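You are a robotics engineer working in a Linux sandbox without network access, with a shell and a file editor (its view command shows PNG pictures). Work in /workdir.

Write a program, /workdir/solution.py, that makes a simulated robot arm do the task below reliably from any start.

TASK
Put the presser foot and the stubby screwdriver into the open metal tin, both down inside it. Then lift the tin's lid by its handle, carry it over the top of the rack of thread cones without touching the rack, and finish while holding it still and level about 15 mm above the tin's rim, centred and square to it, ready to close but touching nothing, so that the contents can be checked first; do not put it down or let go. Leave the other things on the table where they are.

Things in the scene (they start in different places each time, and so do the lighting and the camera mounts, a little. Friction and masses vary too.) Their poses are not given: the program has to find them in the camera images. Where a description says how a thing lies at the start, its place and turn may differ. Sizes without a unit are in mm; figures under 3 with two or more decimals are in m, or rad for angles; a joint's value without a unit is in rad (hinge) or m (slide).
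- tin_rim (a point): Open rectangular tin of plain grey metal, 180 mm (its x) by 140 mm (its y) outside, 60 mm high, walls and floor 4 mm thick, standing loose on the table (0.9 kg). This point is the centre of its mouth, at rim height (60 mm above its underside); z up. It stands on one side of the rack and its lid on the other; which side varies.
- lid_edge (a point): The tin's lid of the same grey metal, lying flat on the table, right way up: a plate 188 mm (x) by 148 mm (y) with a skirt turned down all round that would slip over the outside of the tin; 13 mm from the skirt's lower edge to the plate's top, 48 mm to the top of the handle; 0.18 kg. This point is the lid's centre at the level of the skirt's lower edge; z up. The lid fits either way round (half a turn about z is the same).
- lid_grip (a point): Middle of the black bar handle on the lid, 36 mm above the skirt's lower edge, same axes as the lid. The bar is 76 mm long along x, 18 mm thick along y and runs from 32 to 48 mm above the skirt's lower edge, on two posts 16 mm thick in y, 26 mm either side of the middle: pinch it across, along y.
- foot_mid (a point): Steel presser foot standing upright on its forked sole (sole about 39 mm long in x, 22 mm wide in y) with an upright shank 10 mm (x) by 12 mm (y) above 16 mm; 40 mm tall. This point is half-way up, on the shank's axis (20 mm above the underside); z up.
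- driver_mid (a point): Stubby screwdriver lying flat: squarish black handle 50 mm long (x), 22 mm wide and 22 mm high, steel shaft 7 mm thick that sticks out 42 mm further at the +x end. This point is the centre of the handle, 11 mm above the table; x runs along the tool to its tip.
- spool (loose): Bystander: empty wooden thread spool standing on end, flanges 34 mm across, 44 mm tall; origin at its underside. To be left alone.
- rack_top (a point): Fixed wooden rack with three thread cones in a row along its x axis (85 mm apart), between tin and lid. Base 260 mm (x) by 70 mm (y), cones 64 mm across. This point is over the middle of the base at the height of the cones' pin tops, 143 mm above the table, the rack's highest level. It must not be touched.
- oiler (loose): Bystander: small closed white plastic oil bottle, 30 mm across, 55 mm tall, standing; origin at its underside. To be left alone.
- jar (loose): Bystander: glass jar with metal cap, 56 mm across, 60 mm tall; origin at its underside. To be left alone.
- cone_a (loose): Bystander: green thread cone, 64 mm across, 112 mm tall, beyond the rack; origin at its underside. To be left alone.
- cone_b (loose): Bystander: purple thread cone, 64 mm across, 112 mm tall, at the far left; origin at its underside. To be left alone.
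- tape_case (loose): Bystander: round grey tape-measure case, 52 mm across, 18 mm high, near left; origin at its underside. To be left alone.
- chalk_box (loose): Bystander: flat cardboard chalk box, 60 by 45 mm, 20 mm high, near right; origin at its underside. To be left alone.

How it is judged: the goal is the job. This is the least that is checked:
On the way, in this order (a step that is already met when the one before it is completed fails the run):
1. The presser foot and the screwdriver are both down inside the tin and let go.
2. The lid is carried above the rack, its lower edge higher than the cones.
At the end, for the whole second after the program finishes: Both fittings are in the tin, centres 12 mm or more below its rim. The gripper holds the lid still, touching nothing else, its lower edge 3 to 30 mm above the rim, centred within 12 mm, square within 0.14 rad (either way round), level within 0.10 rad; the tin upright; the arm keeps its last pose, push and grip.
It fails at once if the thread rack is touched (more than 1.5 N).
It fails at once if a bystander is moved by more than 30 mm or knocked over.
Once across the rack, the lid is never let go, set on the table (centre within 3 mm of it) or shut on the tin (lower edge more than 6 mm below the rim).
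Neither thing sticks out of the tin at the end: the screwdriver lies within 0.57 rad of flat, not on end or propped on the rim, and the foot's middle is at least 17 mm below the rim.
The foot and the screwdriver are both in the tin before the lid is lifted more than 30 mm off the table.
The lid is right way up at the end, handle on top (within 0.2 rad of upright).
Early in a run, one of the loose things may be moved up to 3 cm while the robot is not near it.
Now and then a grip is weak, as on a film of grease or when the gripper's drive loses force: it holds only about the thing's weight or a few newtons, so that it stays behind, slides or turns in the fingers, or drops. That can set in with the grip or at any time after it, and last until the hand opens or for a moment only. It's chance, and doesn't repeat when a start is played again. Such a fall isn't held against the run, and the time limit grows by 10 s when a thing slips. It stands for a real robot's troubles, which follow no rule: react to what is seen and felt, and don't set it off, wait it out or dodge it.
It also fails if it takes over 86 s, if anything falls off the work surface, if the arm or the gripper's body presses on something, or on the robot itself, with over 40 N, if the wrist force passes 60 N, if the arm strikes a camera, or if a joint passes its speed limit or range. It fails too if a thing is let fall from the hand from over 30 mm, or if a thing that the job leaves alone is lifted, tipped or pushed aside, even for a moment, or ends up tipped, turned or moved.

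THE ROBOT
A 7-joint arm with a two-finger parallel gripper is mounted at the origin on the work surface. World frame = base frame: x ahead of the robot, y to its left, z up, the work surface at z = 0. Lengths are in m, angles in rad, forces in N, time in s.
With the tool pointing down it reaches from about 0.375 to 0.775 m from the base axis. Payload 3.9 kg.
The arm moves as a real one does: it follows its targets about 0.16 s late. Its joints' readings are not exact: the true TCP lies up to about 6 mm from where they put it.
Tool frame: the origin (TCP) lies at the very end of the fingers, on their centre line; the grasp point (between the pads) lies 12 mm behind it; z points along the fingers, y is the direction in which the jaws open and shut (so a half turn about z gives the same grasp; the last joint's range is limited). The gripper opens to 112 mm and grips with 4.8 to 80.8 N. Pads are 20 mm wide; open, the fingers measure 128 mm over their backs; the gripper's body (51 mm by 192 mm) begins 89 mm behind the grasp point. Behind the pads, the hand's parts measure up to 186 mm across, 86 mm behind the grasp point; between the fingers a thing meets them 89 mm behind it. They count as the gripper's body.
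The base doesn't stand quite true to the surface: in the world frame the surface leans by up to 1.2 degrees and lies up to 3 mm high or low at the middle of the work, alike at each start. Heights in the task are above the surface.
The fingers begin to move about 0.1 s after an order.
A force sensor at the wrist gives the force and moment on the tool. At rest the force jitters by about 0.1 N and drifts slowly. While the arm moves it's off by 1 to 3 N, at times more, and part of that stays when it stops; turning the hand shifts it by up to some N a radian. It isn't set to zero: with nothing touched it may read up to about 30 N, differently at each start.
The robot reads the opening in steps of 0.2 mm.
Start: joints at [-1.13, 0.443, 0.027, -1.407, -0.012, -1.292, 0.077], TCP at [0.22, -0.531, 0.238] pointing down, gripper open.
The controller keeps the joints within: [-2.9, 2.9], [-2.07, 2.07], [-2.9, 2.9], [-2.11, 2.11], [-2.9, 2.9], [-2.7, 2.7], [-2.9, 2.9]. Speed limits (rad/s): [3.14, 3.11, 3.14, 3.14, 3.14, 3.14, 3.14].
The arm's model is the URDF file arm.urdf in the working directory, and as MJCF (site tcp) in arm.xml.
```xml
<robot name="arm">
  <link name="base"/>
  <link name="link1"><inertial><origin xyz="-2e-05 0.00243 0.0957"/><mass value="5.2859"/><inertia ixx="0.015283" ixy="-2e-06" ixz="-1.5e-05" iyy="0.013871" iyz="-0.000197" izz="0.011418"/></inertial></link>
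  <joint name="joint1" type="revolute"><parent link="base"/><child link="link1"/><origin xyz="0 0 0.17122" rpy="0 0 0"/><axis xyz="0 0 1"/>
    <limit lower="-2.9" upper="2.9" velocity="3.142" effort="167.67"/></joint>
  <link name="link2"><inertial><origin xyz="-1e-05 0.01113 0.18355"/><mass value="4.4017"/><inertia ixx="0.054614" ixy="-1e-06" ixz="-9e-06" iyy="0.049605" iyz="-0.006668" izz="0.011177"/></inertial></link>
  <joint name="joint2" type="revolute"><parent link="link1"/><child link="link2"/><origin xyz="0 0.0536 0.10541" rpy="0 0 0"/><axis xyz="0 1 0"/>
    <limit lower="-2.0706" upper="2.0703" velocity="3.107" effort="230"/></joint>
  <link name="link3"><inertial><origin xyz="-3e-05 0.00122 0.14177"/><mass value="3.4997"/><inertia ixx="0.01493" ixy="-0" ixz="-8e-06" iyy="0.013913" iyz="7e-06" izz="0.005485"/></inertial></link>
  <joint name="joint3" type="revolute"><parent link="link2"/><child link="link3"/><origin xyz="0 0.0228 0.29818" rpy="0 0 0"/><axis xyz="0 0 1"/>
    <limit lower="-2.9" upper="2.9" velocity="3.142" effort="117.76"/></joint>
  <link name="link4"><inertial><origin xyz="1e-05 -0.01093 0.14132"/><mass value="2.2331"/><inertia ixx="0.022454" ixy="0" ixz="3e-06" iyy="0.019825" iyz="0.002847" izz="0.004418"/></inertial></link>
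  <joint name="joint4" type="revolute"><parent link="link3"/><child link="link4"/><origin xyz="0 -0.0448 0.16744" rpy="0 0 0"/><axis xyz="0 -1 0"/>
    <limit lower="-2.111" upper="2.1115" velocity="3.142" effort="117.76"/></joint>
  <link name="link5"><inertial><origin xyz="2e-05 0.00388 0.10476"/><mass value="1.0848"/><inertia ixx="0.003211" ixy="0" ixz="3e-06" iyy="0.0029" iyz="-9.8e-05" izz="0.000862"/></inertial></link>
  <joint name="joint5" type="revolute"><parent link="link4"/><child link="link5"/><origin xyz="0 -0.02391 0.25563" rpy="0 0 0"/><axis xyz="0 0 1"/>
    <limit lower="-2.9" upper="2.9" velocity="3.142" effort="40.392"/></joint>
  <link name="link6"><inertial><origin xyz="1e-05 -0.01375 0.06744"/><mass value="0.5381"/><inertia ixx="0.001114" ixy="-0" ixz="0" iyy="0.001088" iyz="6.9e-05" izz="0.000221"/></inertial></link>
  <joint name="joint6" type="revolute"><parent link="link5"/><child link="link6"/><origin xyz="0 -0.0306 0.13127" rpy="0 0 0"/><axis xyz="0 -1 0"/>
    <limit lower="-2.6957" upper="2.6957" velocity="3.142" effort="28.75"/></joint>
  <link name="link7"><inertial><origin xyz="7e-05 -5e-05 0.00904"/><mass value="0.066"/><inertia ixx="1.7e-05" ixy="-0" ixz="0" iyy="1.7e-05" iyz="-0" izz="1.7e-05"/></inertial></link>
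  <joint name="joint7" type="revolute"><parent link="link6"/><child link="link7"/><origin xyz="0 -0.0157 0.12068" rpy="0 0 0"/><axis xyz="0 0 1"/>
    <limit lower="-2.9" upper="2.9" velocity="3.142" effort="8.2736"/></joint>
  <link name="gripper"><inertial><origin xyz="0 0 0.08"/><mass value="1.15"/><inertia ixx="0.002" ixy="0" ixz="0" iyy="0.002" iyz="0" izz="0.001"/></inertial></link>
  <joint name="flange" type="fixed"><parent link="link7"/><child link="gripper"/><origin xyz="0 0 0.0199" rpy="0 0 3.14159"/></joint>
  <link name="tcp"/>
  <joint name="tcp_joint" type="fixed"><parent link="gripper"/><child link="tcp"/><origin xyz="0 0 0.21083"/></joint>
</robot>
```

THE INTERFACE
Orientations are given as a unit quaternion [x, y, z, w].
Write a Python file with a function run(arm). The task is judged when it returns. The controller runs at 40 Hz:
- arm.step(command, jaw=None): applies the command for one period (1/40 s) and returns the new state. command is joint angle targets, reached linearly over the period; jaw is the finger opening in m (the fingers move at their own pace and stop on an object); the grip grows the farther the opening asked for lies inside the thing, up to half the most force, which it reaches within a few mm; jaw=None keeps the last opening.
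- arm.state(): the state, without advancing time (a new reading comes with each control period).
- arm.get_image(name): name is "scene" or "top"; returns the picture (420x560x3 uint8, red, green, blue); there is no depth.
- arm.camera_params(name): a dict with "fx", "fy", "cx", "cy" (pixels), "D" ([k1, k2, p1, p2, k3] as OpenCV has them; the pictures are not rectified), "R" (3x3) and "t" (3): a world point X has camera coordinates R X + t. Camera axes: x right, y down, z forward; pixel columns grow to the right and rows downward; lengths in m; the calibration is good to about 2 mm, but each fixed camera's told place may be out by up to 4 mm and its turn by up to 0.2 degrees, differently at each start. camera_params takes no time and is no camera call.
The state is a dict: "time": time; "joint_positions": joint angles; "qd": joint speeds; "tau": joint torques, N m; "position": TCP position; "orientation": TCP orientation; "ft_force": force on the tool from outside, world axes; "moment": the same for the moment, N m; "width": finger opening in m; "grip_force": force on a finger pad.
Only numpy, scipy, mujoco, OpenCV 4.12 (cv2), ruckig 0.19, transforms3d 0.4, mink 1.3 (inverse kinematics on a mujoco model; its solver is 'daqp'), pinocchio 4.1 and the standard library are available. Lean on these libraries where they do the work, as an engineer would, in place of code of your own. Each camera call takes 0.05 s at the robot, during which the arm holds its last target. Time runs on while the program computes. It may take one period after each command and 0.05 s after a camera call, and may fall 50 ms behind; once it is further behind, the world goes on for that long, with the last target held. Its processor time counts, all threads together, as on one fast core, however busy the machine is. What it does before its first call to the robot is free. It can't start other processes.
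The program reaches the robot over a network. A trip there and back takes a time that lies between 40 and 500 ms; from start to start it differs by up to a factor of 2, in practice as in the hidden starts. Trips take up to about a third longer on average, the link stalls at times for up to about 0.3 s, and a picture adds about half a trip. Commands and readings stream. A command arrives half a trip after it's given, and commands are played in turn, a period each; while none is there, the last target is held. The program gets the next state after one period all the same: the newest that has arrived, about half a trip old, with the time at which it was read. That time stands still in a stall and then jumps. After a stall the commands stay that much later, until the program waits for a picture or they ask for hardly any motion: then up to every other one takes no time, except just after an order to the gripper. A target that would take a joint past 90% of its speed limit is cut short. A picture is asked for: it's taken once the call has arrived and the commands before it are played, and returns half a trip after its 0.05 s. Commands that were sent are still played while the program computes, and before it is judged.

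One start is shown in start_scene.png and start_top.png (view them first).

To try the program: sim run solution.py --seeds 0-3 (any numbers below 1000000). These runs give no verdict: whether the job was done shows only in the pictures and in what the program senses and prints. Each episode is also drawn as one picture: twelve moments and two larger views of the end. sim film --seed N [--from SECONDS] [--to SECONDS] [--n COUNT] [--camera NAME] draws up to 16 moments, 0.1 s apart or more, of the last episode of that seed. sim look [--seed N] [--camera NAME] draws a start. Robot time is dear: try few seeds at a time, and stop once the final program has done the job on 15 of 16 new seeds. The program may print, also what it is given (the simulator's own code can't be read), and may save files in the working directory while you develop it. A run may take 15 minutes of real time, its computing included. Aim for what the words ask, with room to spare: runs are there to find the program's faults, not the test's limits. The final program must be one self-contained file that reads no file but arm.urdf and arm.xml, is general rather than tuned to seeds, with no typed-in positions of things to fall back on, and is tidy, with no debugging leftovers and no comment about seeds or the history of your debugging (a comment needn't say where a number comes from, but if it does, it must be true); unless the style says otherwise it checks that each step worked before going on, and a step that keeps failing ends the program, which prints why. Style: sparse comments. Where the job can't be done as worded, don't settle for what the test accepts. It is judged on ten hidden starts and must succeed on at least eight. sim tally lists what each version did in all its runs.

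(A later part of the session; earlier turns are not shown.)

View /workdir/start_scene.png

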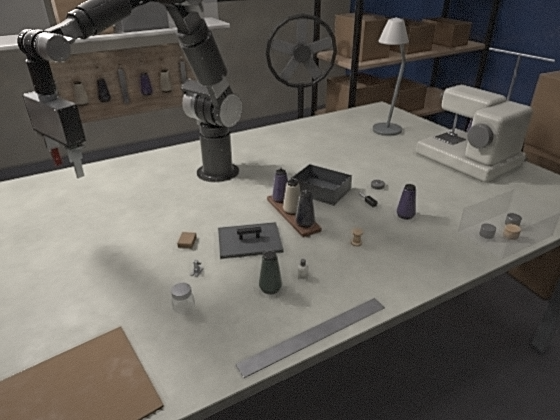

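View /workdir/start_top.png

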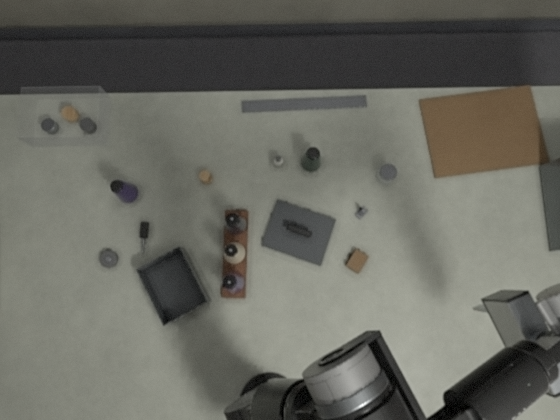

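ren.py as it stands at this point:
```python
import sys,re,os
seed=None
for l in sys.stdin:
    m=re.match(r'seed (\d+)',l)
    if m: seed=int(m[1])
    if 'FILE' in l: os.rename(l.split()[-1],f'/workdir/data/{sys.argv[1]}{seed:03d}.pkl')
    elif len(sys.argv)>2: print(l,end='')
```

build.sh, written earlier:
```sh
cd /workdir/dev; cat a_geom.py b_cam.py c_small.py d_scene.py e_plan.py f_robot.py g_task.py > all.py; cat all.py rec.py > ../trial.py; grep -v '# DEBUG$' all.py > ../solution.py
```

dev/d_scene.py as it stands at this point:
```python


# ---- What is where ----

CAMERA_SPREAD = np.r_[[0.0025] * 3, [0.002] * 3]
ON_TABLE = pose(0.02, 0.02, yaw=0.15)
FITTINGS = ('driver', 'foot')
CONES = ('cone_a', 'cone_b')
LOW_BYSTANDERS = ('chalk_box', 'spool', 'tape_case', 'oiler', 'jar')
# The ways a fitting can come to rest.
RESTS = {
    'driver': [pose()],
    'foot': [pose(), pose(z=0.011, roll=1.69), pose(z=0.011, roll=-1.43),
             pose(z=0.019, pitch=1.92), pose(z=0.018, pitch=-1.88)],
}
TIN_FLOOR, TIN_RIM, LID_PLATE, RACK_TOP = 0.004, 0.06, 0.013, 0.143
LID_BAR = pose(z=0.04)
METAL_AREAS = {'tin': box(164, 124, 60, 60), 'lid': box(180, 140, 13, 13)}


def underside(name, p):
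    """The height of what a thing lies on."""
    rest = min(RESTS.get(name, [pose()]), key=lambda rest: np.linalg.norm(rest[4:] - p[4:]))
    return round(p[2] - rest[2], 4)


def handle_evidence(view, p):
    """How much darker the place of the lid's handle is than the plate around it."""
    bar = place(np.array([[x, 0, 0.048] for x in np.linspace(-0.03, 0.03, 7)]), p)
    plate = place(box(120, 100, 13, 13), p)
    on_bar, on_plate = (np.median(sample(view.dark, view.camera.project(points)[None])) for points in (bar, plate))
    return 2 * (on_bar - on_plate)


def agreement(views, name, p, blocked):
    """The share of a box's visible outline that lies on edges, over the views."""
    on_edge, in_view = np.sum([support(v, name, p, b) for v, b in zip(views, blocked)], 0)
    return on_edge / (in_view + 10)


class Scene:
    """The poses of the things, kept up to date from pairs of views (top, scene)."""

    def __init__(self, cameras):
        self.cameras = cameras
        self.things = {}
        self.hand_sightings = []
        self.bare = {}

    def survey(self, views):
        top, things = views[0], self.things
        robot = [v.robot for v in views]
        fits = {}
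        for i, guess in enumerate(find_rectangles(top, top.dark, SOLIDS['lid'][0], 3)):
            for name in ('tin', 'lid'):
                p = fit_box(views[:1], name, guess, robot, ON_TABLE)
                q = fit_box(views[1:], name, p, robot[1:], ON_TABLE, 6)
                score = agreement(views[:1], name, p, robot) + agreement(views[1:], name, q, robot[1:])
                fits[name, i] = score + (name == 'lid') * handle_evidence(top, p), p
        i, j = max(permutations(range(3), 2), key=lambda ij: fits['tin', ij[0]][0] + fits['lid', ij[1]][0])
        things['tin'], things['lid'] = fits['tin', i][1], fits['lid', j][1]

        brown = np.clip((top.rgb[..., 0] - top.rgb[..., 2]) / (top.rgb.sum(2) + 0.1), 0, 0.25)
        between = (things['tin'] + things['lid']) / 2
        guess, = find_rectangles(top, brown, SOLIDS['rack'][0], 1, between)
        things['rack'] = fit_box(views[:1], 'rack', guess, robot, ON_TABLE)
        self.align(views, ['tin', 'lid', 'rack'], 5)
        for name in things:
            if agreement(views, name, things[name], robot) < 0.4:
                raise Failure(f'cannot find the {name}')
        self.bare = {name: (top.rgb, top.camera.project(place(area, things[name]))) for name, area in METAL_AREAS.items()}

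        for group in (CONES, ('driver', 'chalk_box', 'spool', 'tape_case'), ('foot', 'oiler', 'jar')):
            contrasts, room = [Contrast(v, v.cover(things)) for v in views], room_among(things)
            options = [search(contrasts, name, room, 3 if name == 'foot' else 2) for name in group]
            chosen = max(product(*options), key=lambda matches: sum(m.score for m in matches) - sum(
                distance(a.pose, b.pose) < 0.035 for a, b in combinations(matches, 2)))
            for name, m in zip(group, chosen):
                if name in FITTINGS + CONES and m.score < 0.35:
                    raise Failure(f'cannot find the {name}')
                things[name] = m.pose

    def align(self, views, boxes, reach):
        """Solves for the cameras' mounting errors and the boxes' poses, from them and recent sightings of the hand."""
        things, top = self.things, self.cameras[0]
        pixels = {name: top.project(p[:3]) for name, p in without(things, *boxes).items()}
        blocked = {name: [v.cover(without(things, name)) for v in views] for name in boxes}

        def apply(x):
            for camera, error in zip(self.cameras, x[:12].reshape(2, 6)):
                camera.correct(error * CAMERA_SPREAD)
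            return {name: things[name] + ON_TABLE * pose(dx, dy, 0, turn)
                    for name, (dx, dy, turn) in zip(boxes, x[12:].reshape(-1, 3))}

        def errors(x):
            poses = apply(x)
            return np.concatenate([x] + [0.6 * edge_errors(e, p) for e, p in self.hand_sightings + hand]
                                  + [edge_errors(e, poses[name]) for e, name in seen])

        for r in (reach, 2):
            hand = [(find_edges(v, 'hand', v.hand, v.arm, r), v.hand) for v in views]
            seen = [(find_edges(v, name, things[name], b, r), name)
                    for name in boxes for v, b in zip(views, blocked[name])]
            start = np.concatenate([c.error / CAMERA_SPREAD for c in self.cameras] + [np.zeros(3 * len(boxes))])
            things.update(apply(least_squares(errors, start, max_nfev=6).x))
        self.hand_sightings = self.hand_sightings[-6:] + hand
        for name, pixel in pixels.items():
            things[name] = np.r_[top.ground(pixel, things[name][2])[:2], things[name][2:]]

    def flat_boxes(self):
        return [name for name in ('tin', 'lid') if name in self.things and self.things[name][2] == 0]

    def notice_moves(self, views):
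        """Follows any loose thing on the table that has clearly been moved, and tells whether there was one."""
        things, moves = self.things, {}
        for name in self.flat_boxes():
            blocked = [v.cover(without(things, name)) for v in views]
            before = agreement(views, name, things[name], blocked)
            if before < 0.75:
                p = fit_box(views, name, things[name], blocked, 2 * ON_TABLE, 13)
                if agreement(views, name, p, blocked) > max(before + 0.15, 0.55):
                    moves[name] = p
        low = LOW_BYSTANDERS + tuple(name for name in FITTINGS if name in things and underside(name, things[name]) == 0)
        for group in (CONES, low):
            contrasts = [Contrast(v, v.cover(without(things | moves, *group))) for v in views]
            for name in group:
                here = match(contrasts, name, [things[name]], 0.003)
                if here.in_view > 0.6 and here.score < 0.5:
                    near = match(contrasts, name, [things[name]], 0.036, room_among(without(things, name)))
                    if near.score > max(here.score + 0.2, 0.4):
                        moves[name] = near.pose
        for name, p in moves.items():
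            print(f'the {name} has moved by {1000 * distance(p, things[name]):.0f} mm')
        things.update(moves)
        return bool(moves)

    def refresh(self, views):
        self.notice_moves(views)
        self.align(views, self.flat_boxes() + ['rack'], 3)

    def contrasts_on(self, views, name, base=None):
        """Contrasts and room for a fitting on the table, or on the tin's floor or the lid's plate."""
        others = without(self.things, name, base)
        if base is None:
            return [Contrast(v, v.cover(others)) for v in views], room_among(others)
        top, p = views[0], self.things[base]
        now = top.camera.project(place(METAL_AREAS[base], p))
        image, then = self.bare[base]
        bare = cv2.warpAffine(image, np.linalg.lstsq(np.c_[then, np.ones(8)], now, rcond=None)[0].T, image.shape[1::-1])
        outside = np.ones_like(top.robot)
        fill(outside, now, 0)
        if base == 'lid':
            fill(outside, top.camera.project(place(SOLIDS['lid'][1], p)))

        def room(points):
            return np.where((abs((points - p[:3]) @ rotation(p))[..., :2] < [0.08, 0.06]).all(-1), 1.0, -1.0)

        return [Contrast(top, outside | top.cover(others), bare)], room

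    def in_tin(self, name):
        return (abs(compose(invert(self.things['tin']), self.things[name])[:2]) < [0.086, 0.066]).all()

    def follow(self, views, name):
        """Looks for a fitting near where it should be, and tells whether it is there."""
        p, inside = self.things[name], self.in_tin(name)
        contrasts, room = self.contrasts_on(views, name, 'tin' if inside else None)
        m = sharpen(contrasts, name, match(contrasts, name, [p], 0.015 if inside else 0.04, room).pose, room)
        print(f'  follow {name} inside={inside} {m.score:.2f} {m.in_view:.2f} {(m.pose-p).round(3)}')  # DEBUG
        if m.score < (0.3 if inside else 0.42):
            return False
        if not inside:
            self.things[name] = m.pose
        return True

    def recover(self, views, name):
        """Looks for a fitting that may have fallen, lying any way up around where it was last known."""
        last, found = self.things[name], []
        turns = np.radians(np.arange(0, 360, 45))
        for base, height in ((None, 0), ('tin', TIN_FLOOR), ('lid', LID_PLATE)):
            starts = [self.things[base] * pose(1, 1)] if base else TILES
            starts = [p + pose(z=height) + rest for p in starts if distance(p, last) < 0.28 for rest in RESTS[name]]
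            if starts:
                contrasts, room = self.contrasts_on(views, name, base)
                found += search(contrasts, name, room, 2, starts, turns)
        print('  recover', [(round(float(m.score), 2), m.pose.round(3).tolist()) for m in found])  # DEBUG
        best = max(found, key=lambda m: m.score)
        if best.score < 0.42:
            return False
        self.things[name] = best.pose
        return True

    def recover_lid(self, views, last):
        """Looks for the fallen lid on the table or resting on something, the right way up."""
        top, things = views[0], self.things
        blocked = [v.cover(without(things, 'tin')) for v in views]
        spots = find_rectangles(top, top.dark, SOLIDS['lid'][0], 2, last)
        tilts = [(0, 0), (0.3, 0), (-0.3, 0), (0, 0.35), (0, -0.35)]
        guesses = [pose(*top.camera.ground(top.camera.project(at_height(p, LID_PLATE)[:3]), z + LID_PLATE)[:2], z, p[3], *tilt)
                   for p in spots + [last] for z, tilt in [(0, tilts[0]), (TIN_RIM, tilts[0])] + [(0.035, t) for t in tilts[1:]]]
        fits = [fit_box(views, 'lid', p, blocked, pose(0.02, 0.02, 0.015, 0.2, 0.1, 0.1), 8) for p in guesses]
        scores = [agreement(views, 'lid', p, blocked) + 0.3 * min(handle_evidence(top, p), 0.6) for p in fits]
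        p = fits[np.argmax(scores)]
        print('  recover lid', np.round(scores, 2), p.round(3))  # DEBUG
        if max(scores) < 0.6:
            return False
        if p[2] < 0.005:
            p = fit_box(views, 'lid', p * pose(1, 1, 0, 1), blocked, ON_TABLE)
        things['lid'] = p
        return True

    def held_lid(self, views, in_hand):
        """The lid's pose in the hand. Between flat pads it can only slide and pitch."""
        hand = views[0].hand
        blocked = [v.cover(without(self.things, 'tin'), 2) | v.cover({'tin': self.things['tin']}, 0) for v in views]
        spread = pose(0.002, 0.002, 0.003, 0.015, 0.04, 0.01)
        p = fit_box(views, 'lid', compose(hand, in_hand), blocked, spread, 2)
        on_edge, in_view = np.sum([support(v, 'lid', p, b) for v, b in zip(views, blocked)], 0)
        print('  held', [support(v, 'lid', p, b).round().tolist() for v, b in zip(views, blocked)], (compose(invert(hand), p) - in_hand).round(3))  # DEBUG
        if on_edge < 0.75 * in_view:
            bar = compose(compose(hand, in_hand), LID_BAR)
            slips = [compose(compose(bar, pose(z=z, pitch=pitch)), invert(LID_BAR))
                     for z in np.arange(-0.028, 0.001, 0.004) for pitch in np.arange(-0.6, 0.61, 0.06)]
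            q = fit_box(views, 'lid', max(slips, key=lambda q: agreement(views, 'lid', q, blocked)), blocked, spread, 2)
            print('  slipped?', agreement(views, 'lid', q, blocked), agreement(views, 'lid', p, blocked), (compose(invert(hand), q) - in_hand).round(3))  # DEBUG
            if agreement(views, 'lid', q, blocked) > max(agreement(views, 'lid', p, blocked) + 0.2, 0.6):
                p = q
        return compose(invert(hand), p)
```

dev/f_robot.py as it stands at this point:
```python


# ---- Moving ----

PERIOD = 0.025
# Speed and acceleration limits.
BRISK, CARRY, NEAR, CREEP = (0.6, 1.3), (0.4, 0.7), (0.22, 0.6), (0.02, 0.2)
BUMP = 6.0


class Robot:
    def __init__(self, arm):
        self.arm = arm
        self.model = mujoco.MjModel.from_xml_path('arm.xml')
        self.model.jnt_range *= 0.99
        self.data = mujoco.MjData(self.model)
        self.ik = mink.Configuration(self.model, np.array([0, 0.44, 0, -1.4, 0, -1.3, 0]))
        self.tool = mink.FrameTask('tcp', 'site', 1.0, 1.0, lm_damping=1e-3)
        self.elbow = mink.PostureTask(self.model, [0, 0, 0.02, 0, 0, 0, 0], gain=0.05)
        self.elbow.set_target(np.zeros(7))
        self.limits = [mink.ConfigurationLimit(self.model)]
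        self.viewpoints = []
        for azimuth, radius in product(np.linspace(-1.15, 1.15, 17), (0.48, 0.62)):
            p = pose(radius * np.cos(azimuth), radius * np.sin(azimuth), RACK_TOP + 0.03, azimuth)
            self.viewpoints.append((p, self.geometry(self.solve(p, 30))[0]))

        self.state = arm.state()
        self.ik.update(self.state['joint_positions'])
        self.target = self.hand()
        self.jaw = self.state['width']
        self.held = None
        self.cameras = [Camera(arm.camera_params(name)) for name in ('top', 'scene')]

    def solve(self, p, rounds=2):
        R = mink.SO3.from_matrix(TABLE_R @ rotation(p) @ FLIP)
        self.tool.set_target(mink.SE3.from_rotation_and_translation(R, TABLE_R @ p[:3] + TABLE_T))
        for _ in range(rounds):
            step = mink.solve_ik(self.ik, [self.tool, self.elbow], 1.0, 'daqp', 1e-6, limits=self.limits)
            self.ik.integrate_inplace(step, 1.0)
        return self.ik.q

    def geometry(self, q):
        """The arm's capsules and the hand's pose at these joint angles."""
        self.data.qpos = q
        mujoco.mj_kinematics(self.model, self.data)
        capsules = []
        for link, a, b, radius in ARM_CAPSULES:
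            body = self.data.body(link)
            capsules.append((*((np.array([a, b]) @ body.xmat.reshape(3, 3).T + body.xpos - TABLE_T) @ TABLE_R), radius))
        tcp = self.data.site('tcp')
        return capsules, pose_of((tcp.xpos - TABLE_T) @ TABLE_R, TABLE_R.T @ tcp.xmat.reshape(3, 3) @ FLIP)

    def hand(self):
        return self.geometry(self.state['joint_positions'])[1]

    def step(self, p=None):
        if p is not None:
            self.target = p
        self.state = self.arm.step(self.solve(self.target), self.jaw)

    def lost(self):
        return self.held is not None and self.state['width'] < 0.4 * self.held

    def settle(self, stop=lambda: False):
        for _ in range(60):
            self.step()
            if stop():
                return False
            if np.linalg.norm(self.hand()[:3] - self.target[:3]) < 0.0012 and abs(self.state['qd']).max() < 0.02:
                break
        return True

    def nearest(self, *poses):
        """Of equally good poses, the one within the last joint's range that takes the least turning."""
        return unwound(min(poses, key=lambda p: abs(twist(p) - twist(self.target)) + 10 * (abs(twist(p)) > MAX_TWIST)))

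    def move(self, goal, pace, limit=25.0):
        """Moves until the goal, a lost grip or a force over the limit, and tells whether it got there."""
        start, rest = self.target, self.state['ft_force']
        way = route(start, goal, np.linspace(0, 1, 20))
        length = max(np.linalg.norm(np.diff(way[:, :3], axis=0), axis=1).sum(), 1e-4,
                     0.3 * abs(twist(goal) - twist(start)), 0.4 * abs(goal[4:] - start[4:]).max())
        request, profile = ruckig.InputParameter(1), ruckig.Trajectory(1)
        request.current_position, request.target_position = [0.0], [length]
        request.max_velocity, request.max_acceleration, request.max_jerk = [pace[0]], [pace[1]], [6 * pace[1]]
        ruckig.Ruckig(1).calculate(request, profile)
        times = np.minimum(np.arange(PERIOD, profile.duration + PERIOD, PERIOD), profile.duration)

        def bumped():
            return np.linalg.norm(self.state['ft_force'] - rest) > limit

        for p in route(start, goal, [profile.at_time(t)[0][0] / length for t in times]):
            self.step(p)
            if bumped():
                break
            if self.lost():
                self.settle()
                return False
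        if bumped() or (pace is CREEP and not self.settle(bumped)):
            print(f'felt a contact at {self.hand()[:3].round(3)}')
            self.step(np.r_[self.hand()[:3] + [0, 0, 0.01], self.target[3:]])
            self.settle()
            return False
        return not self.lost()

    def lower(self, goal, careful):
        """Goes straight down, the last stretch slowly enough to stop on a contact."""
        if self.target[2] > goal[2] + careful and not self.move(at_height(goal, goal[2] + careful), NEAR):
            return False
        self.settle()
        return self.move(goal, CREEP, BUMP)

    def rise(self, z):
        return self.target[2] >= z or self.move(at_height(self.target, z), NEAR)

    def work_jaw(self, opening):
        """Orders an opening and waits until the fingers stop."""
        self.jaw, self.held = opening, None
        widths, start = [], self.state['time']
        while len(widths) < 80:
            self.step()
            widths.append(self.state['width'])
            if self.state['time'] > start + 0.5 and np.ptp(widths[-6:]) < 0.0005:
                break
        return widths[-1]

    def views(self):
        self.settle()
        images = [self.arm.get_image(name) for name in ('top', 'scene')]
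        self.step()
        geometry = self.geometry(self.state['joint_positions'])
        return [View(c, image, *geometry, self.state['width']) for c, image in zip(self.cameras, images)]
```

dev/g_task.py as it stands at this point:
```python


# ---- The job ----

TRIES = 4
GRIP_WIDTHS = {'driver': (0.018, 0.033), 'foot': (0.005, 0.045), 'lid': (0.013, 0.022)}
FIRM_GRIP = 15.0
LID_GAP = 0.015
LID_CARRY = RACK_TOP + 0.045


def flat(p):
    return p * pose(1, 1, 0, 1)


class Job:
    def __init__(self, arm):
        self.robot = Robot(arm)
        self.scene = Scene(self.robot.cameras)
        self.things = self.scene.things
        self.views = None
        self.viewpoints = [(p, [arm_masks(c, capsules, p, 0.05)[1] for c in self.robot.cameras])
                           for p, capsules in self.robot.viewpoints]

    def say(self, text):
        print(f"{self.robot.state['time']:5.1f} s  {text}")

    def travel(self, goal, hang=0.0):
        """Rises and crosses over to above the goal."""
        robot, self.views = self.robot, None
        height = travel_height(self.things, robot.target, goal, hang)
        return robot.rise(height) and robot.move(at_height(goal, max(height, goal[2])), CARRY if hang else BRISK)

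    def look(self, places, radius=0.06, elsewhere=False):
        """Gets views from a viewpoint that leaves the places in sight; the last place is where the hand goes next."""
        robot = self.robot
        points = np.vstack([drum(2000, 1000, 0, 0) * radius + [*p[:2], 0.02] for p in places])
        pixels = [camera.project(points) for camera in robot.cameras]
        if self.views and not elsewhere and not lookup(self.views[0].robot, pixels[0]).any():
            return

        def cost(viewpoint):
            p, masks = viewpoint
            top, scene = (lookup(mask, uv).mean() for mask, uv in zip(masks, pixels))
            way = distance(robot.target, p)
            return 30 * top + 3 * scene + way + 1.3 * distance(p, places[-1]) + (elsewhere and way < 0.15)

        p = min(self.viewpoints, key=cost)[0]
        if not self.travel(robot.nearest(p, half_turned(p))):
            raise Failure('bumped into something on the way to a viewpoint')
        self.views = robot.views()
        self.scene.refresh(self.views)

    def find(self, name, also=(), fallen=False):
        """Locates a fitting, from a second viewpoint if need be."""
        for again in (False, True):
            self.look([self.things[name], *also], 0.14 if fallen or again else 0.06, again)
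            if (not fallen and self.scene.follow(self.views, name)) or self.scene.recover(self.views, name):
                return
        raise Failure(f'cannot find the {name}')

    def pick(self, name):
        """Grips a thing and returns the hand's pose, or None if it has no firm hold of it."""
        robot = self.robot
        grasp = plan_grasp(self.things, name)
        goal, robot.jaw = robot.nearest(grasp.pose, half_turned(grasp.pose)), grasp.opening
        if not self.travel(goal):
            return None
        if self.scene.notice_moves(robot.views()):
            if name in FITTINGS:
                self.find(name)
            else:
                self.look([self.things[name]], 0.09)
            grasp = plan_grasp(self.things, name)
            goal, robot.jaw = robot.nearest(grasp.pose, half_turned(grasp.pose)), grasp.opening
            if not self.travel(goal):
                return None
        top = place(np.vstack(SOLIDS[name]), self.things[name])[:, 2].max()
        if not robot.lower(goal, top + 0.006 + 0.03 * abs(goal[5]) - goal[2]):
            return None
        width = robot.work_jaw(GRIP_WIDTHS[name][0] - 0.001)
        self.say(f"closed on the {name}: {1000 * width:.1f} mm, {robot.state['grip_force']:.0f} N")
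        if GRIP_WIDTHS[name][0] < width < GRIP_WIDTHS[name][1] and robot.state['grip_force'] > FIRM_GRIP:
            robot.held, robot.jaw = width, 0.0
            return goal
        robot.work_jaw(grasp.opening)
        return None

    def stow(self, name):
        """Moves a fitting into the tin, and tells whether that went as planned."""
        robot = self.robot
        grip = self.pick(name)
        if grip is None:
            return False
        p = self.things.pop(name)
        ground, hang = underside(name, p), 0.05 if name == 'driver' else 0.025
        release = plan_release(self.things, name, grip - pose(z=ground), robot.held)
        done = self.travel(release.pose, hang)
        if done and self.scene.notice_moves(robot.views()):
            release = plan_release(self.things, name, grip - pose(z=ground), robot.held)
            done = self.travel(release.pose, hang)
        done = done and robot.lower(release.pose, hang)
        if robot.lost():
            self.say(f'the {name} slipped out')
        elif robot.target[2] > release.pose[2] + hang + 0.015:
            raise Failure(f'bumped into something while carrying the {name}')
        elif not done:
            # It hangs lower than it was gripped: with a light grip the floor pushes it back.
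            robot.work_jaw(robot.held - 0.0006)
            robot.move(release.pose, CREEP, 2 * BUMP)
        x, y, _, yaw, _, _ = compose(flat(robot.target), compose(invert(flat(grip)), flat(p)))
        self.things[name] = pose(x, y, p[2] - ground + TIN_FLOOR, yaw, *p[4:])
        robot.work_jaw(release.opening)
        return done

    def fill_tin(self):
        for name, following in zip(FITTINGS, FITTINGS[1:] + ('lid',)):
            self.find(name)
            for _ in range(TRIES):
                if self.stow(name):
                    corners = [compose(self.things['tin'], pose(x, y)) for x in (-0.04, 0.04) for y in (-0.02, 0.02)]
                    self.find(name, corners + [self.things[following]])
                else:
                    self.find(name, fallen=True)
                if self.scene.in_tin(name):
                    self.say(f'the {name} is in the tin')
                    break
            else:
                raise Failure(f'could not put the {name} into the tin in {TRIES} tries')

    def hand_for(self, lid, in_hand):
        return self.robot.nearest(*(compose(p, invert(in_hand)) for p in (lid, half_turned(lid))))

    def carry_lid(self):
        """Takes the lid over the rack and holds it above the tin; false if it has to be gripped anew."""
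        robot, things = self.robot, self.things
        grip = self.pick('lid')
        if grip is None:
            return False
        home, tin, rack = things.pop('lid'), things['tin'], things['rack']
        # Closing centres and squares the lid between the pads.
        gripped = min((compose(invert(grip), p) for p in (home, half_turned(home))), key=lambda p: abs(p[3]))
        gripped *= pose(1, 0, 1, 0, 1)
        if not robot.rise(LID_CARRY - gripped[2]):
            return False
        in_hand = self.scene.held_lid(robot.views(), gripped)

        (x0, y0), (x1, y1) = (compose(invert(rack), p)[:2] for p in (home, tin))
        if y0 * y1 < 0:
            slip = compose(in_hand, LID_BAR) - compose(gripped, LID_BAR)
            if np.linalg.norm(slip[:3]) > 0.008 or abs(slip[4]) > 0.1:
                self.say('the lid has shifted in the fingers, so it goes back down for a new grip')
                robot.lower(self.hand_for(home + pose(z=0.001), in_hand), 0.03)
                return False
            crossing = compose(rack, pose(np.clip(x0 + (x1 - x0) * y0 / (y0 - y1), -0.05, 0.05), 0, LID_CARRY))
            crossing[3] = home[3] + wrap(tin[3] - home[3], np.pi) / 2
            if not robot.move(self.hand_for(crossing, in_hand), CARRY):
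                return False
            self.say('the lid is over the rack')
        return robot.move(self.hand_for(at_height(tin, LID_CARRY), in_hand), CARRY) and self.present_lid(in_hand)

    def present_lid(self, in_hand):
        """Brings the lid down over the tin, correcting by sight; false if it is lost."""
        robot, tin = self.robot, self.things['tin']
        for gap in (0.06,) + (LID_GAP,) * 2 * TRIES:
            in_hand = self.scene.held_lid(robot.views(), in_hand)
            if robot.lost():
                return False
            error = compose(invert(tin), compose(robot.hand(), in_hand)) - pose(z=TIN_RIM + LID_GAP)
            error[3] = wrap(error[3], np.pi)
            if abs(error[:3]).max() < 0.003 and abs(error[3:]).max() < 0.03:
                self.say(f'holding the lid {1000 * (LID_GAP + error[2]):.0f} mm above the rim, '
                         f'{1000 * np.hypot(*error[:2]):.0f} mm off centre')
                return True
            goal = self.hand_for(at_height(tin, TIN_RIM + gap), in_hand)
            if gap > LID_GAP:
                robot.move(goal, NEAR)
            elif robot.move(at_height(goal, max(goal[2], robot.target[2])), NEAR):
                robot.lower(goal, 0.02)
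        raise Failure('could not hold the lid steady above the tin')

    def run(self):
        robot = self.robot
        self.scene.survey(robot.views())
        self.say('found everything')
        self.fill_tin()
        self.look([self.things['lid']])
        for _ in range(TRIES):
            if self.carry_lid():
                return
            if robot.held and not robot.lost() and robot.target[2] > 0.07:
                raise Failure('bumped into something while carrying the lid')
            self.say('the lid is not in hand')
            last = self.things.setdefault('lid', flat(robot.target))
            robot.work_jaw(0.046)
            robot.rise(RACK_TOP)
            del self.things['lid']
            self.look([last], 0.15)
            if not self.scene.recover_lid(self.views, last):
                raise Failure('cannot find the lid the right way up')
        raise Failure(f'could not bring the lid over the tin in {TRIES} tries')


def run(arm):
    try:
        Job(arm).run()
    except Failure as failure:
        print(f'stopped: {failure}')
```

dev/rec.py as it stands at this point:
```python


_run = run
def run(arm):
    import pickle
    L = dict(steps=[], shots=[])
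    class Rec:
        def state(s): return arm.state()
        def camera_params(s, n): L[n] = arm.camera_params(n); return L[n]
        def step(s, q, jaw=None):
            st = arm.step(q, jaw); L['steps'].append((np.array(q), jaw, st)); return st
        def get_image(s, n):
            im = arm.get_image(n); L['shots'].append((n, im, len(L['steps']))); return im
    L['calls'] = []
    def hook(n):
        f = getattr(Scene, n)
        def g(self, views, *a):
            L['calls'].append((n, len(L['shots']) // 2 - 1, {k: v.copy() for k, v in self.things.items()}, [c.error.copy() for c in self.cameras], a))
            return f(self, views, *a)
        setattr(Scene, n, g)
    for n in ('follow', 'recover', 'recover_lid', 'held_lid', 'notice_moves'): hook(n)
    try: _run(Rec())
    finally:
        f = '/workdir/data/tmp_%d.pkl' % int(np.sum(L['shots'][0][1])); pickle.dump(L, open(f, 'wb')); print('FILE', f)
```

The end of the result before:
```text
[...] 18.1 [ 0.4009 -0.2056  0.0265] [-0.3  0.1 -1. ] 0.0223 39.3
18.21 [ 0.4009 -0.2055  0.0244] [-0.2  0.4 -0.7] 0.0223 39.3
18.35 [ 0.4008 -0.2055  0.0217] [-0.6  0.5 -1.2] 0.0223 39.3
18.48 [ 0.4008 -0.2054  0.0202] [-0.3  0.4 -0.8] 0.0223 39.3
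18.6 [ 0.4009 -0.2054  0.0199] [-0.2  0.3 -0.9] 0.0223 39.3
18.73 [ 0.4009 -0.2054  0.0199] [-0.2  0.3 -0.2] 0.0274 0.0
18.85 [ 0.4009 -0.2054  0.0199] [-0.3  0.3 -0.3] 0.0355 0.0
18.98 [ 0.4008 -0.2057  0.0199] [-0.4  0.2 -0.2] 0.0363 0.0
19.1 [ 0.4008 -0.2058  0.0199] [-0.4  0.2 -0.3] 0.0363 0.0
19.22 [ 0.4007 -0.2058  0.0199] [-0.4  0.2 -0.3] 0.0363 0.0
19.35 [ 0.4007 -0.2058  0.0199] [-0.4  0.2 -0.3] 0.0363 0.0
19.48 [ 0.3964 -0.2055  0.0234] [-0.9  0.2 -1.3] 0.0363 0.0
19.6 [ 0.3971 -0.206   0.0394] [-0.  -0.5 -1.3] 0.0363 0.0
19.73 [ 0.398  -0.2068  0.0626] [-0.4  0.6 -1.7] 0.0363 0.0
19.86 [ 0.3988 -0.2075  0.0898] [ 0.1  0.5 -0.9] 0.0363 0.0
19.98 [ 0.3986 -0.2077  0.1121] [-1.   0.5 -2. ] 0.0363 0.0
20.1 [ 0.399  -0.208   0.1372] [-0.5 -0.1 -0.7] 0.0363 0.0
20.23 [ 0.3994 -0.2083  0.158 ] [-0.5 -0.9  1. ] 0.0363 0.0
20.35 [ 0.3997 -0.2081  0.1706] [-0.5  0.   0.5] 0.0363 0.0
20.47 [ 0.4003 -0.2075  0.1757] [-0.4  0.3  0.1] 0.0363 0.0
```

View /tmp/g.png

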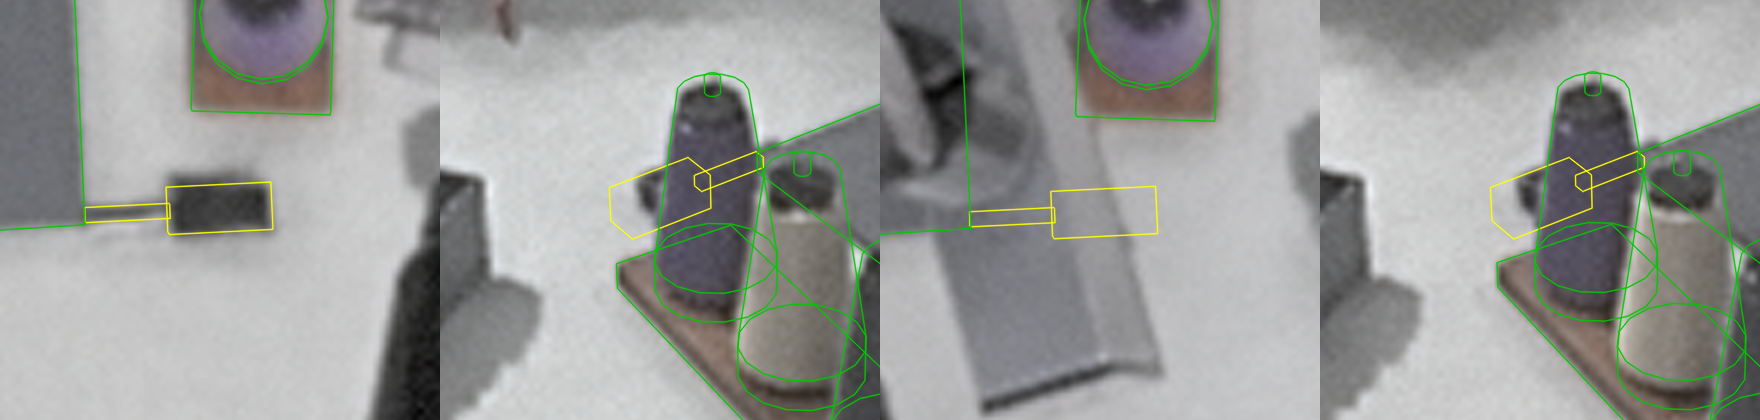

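```bash
cd /workdir/dev; python - <<'E'
s=open('d_scene.py').read()
s=s.replace('''        """Follows any loose thing on the table that has clearly been moved, and tells whether there was one."""
        things, moves = self.things, {}
''','''        """Follows any loose thing on the table that has clearly been moved; returns those seen in their places."""
        things, moves, unmoved = self.things, {}, set()
''').replace('''                    moves[name] = p
''','''                    moves[name] = p
            if name not in moves and before > 0.5:
                unmoved.add(name)
''').replace('''                if here.in_view > 0.6 and here.score < 0.5:
''','''                if here.in_view > 0.6 and here.score > 0.5:
                    unmoved.add(name)
                elif here.in_view > 0.6:
''').replace("        return bool(moves)\n","        return unmoved\n")
s=s.replace('''                found += search(contrasts, name, room, 2, starts, turns)
''','''                found += [m._replace(score=m.score * (1.4 if base else 1))
                          for m in search(contrasts, name, room, 2, starts, turns)]
''')
s=s.replace("                distance(a.pose, b.pose) < 0.035 for a, b in combinations(matches, 2)))","                distance(a.pose, b.pose) < HALF_WIDTH[m] + HALF_WIDTH[n] + 0.015\n                for (m, a), (n, b) in combinations(zip(group, matches), 2)))")
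open('d_scene.py','w').write(s)

s=open('f_robot.py').read()
s=s.replace("BUMP = 6.0\n","BUMP = 6.0\nFIRM_GRIP = 15.0\n")
s=s.replace("    def settle(","    def weak(self):\n        return self.held is not None and self.state['grip_force'] < FIRM_GRIP\n\n    def settle(")
s=s.replace('''    def move(self, goal, pace, limit=25.0):
        """Moves until the goal, a lost grip or a force over the limit, and tells whether it got there."""
''','''    def move(self, goal, pace, limit=25.0, stop=None):
        """Moves until the goal, a force over the limit, a lost grip or stop(), and tells whether it got there."""
        stop = stop or self.lost
        speed, acceleration = pace[0], pace[1] / (3 if self.weak() else 1)
''').replace("[pace[0]], [pace[1]], [6 * pace[1]]","[speed], [acceleration], [6 * acceleration]").replace("            if self.lost():\n                self.settle()","            if stop():\n                self.settle()").replace("        return not self.lost()\n","        return not stop()\n")
s=s.replace('''    def rise(self, z):
        return self.target[2] >= z or self.move(at_height(self.target, z), NEAR)''','''    def rise(self, z, stop=None):
        return self.target[2] >= z or self.move(at_height(self.target, z), NEAR, stop=stop)''')
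a=s.index("        widths, start");b=s.index("    def views")
s=s[:a]+'''        widths, start = {}, self.state['time']
        while self.state['time'] < start + 2.5:
            self.step()
            widths[self.state['time']] = self.state['width']
            if self.state['time'] > start + 0.5 and np.ptp(list(widths.values())[-6:]) < 0.0005:
                break
        return self.state['width']

'''+s[b:]
open('f_robot.py','w').write(s)

s=open('g_task.py').read()
s=s.replace("FIRM_GRIP = 15.0\n","").replace("        self.views = None\n        self.viewpoints","        self.views = None\n        self.lid_crossed = False\n        self.viewpoints")
s=s.replace("        self.views = robot.views()\n        self.scene.refresh(self.views)\n","        self.views = robot.views()\n        if 'lid' in self.things:\n            self.scene.refresh(self.views)\n")
a=s.index("    def pick(");b=s.index("    def fill_tin")
s=s[:a]+'''    def hover(self, name):
        """Plans a grasp and goes above it."""
        robot, grasp = self.robot, plan_grasp(self.things, name)
        grasp = grasp._replace(pose=robot.nearest(grasp.pose, half_turned(grasp.pose)))
        robot.jaw = grasp.opening
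        if not self.travel(grasp.pose):
            raise Failure(f'bumped into something on the way to the {name}')
        return grasp

    def pick(self, name, lift):
        """Grips a thing and lifts it. Returns the hand's pose at the grip, or None if the thing is not held."""
        robot = self.robot
        grasp = self.hover(name)
        if underside(name, self.things[name]) == 0:
            before = dict(self.things)
            if name not in self.scene.notice_moves(robot.views()):
                self.look([self.things[name]])
                if name in FITTINGS:
                    self.find(name)
            if any(p is not before[other] for other, p in self.things.items()):
                grasp = self.hover(name)
        goal, (least, most) = grasp.pose, GRIP_WIDTHS[name]
        top = place(np.vstack(SOLIDS[name]), self.things[name])[:, 2].max()
        if not robot.lower(goal, top + 0.006 + 0.03 * abs(goal[5]) - goal[2]):
            return None
        for _ in range(2):
            width = robot.work_jaw(least - 0.001)
            self.say(f"closed on the {name}: {1000 * width:.1f} mm, {robot.state['grip_force']:.0f} N")
            if not least < width < most:
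                break
            robot.held, robot.jaw = width, 0.0
            if not robot.weak() and robot.rise(goal[2] + lift, robot.weak):
                return goal
            self.say(f'the {name} slipped out' if robot.lost() else f'the grip on the {name} is weak: it goes back down')
            if robot.lost() or not robot.lower(goal, 0.025):
                break
            robot.work_jaw(grasp.opening)
        robot.work_jaw(grasp.opening)
        return None

    def stow(self, name):
        """Moves a fitting into the tin, and tells whether that went as planned."""
        robot, things = self.robot, self.things
        hang = 0.05 if name == 'driver' else 0.025
        grip = self.pick(name, TIN_RIM + 0.03 + hang)
        if grip is None:
            return False
        p = things.pop(name)
        ground = underside(name, p)
        release = plan_release(things, name, grip - pose(z=ground), robot.held)
        done = self.travel(release.pose, hang)
        if done:
            self.scene.notice_moves(robot.views())
            release = plan_release(things, name, grip - pose(z=ground), robot.held)
            done = robot.move(at_height(release.pose, robot.target[2]), CARRY) and robot.lower(release.pose, hang)
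        if robot.lost():
            self.say(f'the {name} slipped out')
        elif robot.target[2] > release.pose[2] + hang + 0.015:
            raise Failure(f'bumped into something while carrying the {name}')
        elif not done:
            # It hangs lower than it was gripped: with a light grip the floor pushes it back.
            robot.work_jaw(robot.held - 0.0006)
            robot.move(release.pose, CREEP, 2 * BUMP)
        in_hand = compose(invert(flat(grip)), flat(p))
        in_hand[3] -= wrap(in_hand[3], np.pi / 2)
        x, y, _, yaw, _, _ = compose(flat(robot.target), in_hand)
        things[name] = pose(x, y, p[2] - ground + TIN_FLOOR, yaw, *p[4:])
        robot.work_jaw(release.opening)
        return done

'''+s[b:]
a=s.index("        grip = self.pick('lid')");b=s.index("    def present_lid")
s=s[:a]+'''        grip = self.pick('lid', LID_CARRY - things['lid'][2])
        if grip is None:
            return False
        home = things.pop('lid')
        # Closing centres and squares the lid between the pads.
        gripped = min((compose(invert(grip), p) for p in (home, half_turned(home))), key=lambda p: abs(p[3]))
        gripped *= pose(1, 0, 1, 0, 1)
        views = robot.views()
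        in_hand = self.scene.held_lid(views, gripped)
        if robot.lost():
            return False
        if self.lid_fell:
            things['lid'] = compose(robot.hand(), in_hand)
            self.scene.notice_moves(views)
            del things['lid']

        tin, rack = things['tin'], things['rack']
        (x0, y0), (x1, y1) = (compose(invert(rack), p)[:2] for p in (home, tin))
        if not self.lid_crossed or y0 * y1 < 0:
            slip = compose(in_hand, LID_BAR) - compose(gripped, LID_BAR)
            if np.linalg.norm(slip[:3]) > 0.008 or abs(slip[4]) > 0.1:
                self.say('the lid has shifted in the fingers: it goes back down')
                robot.lower(self.hand_for(home + pose(z=0.001), in_hand), 0.03)
                return False
            x = x0 + (x1 - x0) * abs(y0) / (abs(y0) + abs(y1))
            crossing = compose(rack, pose(np.clip(x, -0.05, 0.05), 0, LID_CARRY))
            crossing[3] = home[3] + wrap(tin[3] - home[3], np.pi) / 2
            if not robot.move(self.hand_for(crossing, in_hand), CARRY):
                return False
            self.lid_crossed = True
            self.say('the lid is over the rack')
        return robot.move(self.hand_for(at_height(tin, LID_CARRY), in_hand), CARRY) and self.present_lid(in_hand)

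'''+s[b:]
s=s.replace("        self.lid_crossed = False\n","        self.lid_crossed = self.lid_fell = False\n").replace("            self.say('the lid is not in hand')\n","            self.say('the lid is not in hand')\n            self.lid_fell = True\n")
open('g_task.py','w').write(s)
s=open('rec.py').read()
s=s.replace("            st = arm.step(q, jaw);","""            if 'inject' in globals(): jaw = inject(jaw, L['steps'][-1][2] if L['steps'] else None)
            st = arm.step(q, jaw);""");open('rec.py','w').write(s)
E
sh build.sh; cat > inj.py <<'E'

_I = dict(n=0, done=False, job=None)
_init = Job.__init__
def _i(self, arm): _init(self, arm); _I['job'] = self
Job.__init__ = _i
def inject(jaw, st):
    J = _I['job']
    if J is None or st is None: return jaw
    if _I['n'] > 0:
        _I['n'] -= 1; return _I['w'] + 0.012
    r = J.robot
    if not _I['done'] and r.held and TRIGGER(J, r, r.hand()):
        _I.update(done=True, n=8, w=r.held); print('INJECT', st['time'], r.hand().round(3))
    return jaw
E
mk(){ cat all.py rec.py inj.py > ../inj_$1.py; cat >> ../inj_$1.py; }
mk foot <<'E'
def TRIGGER(J,r,h): return 'foot' not in J.things and 0.14<distance(h,J.things['tin'])<0.22 and abs(h[1]-J.things['rack'][1])>.12
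def _r(self):
    self.scene.survey(self.robot.views()); self.find('foot')
    for _ in range(3):
        self.find('foot',fallen=not self.stow('foot'))
        if self.scene.in_tin('foot'): return print('IN TIN')
Job.run=_r
E
mk lidhigh <<'E'
def TRIGGER(J,r,h): return J.lid_crossed and distance(h,J.things['tin'])<0.05
Job.fill_tin=lambda s:None
E
cd ..; sim run inj_foot.py --seeds 8,12 | python ren.py run v & sim run inj_lidhigh.py --seeds 4,9 | python ren.py run v; wait
```

```text
seed 8: ran (22.97 s, 2.76 s of it while the program computed)
  peaks (forces smoothed over 0.04 s; joint_speed as a share of its limit): {'wrist_N': 3.73, 'joint_speed': 0.5}
  printed:
    the foot has moved by 18 mm
      follow foot inside=False 0.79 1.00 [0. 0. 0. 0. 0. 0.]
      plan grip the foot gap 0.018 pen 0.0000 [ 0.427 -0.419  0.018  0.175  0.     0.   ]
      9.8 s  closed on the foot: 9.8 mm, 40 N
      plan put down the foot gap 0.013 pen 0.0002 [ 0.478  0.088  0.024  0.739 -0.     0.   ]
      plan put down the foot gap 0.013 pen 0.0002 [ 0.478  0.088  0.024  0.739 -0.     0.   ]
      follow foot inside=True 0.46 1.00 [ 1.000e-03 -6.000e-03  0.000e+00  3.142e+00  0.000e+00  0.000e+00]
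    IN TIN
seed 12: ran (27.4 s, 2.46 s of it while the program computed)
  peaks (forces smoothed over 0.04 s; joint_speed as a share of its limit): {'wrist_N': 3.78, 'joint_speed': 0.62}
  printed:
    the tin has moved by 22 mm
      follow foot inside=False 0.80 1.00 [0.001 0.001 0.    0.07  0.    0.   ]
      plan grip the foot gap 0.018 pen 0.0000 [0.468 0.437 0.018 2.339 0.    0.   ]
     11.3 s  closed on the foot: 9.6 mm, 40 N
     11.4 s  the grip on the foot is weak: it goes back down
     13.3 s  closed on the foot: 9.6 mm, 40 N
      plan put down the foot gap 0.013 pen 0.0000 [ 0.63  -0.181  0.024 -1.77  -0.     0.   ]
      plan put down the foot gap 0.013 pen 0.0000 [ 0.63  -0.181  0.024 -1.77  -0.     0.   ]
      follow foot inside=True 0.50 1.00 [-0.  0.  0.  0.  0.  0.]
    IN TIN
seed 8 drawn, picture: /workdir/pics/film_85_8.png
seed 12 drawn, picture: /workdir/pics/film_85_12.png
2 run
seed 4: ran (34.56 s, 2.48 s of it while the program computed)
  peaks (forces smoothed over 0.04 s; joint_speed as a share of its limit): {'wrist_N': 3.34, 'joint_speed': 0.36}
  printed:
      0.4 s  found everything
      plan grip the lid gap 0.018 pen 0.0000 [ 0.435  0.205  0.021  0.485 -0.     0.   ]
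    the foot has moved by 17 mm
      plan grip the lid gap 0.018 pen 0.0000 [ 0.435  0.205  0.021  0.485 -0.     0.   ]
     11.5 s  closed on the lid: 17.6 mm, 40 N
      held [[77.0, 77.0], [93.0, 93.0]] [ 0.001 -0.002 -0.001 -0.001 -0.005 -0.003]
     15.1 s  the lid is over the rack
    INJECT 16.1083 [ 0.51  -0.114  0.212  0.082  0.002  0.004]
      held [[1.0, 24.0], [1.0, 53.0]] [ 0.  0.  0. -0.  0.  0.]
      slipped? 0.10067794900951964 0.030634621094013083 [ 0.018  0.     0.005  0.002 -0.481 -0.   ]
     17.1 s  the lid is not in hand
      recover lid [ 0.67  0.91  0.82  0.66  0.66  0.71 -0.15 -0.22 -0.21 -0.24 -0.28  0.06
      0.67  0.91  0.82  0.7   0.66  0.7 ] [ 0.516 -0.169  0.053  0.021  0.002  0.034]
      plan grip the lid gap 0.018 pen 0.0000 [ 0.516 -0.17   0.074  0.021  0.002  0.034]
     25.2 s  closed on the lid: 17.6 mm, 40 N
      held [[8.0, 9.0], [44.0, 56.0]] [ 0.     0.    -0.    -0.002 -0.02   0.001]
      held [[26.0, 26.0], [44.0, 53.0]] [ 0.001 -0.     0.     0.001 -0.005  0.   ]
      held [[20.0, 20.0], [39.0, 44.0]] [-0.     0.     0.001  0.001 -0.004  0.   ]
      held [[19.0, 19.0], [46.0, 46.0]] [-0.    -0.    -0.    -0.002  0.003  0.   ]
     33.2 s  holding the lid 15 mm above the rim, 0 mm off centre
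seed 9: ran (48.4 s, 4.75 s of it while the program computed)
  peaks (forces smoothed over 0.04 s; joint_speed as a share of its limit): {'wrist_N': 29.6, 'joint_speed': 0.61}
  printed:
      0.5 s  found everything
    the tin has moved by 24 mm
      plan grip the lid gap 0.018 pen 0.0000 [ 0.472 -0.204  0.021  1.321 -0.     0.   ]
     10.1 s  closed on the lid: 17.6 mm, 40 N
      held [[55.0, 58.0], [90.0, 91.0]] [-0.001 -0.    -0.    -0.002  0.007  0.003]
     13.8 s  the lid is over the rack
    INJECT 15.0917 [ 0.52   0.216  0.209 -0.902 -0.009 -0.003]
      held [[1.0, 34.0], [7.0, 80.0]] [ 0.    -0.    -0.    -0.    -0.001  0.   ]
      slipped? 0.10166237543499587 0.0683919124064907 [ 0.015 -0.    -0.002  0.001 -0.377 -0.   ]
     16.1 s  the lid is not in hand
      recover lid [ 0.54  0.36  0.52  0.3   0.59  0.25 -0.12 -0.14 -0.05 -0.12 -0.09 -0.19
      0.65  0.8   0.82  0.62  0.61  0.64] [ 0.502  0.253  0.03  -0.854  0.293  0.006]
      plan grip the lid gap 0.018 pen 0.0000 [ 0.506  0.248  0.05  -0.854  0.293  0.006]
    felt a contact at [0.506 0.248 0.068]
     24.6 s  the lid is not in hand
      recover lid [ 0.57  0.35  0.56  0.32  0.58  0.26 -0.11 -0.12 -0.02 -0.13 -0.07 -0.19
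      0.64  0.81  0.82  0.61  0.62  0.61] [ 0.502  0.253  0.03  -0.85   0.294  0.007]
      plan grip the lid gap 0.018 pen 0.0000 [ 0.506  0.248  0.05  -0.85   0.294  0.007]
    felt a contact at [0.506 0.248 0.068]
     33.5 s  the lid is not in hand
      recover lid [ 0.59  0.34  0.53  0.29  0.57  0.27 -0.11 -0.13 -0.01 -0.12 -0.11 -0.21
      0.64  0.82  0.83  0.63  0.66  0.64] [ 0.502  0.252  0.03  -0.851  0.292  0.006]
      plan grip the lid gap 0.018 pen 0.0000 [ 0.506  0.248  0.05  -0.851  0.292  0.006]
    felt a contact at [0.505 0.248 0.068]
     42.6 s  the lid is not in hand
      recover lid [ 0.56  0.35  0.56  0.3   0.59  0.24 -0.16 -0.12 -0.02 -0.13 -0.09 -0.15
      0.59  0.83  0.82  0.62  0.63  0.65] [ 0.509  0.251  0.054 -0.85   0.023  0.037]
    stopped: could not bring the lid over the tin in 4 tries
seed 4 drawn, picture: /workdir/pics/film_87_4.png
seed 9 drawn, picture: /workdir/pics/film_87_9.png
2 run
```

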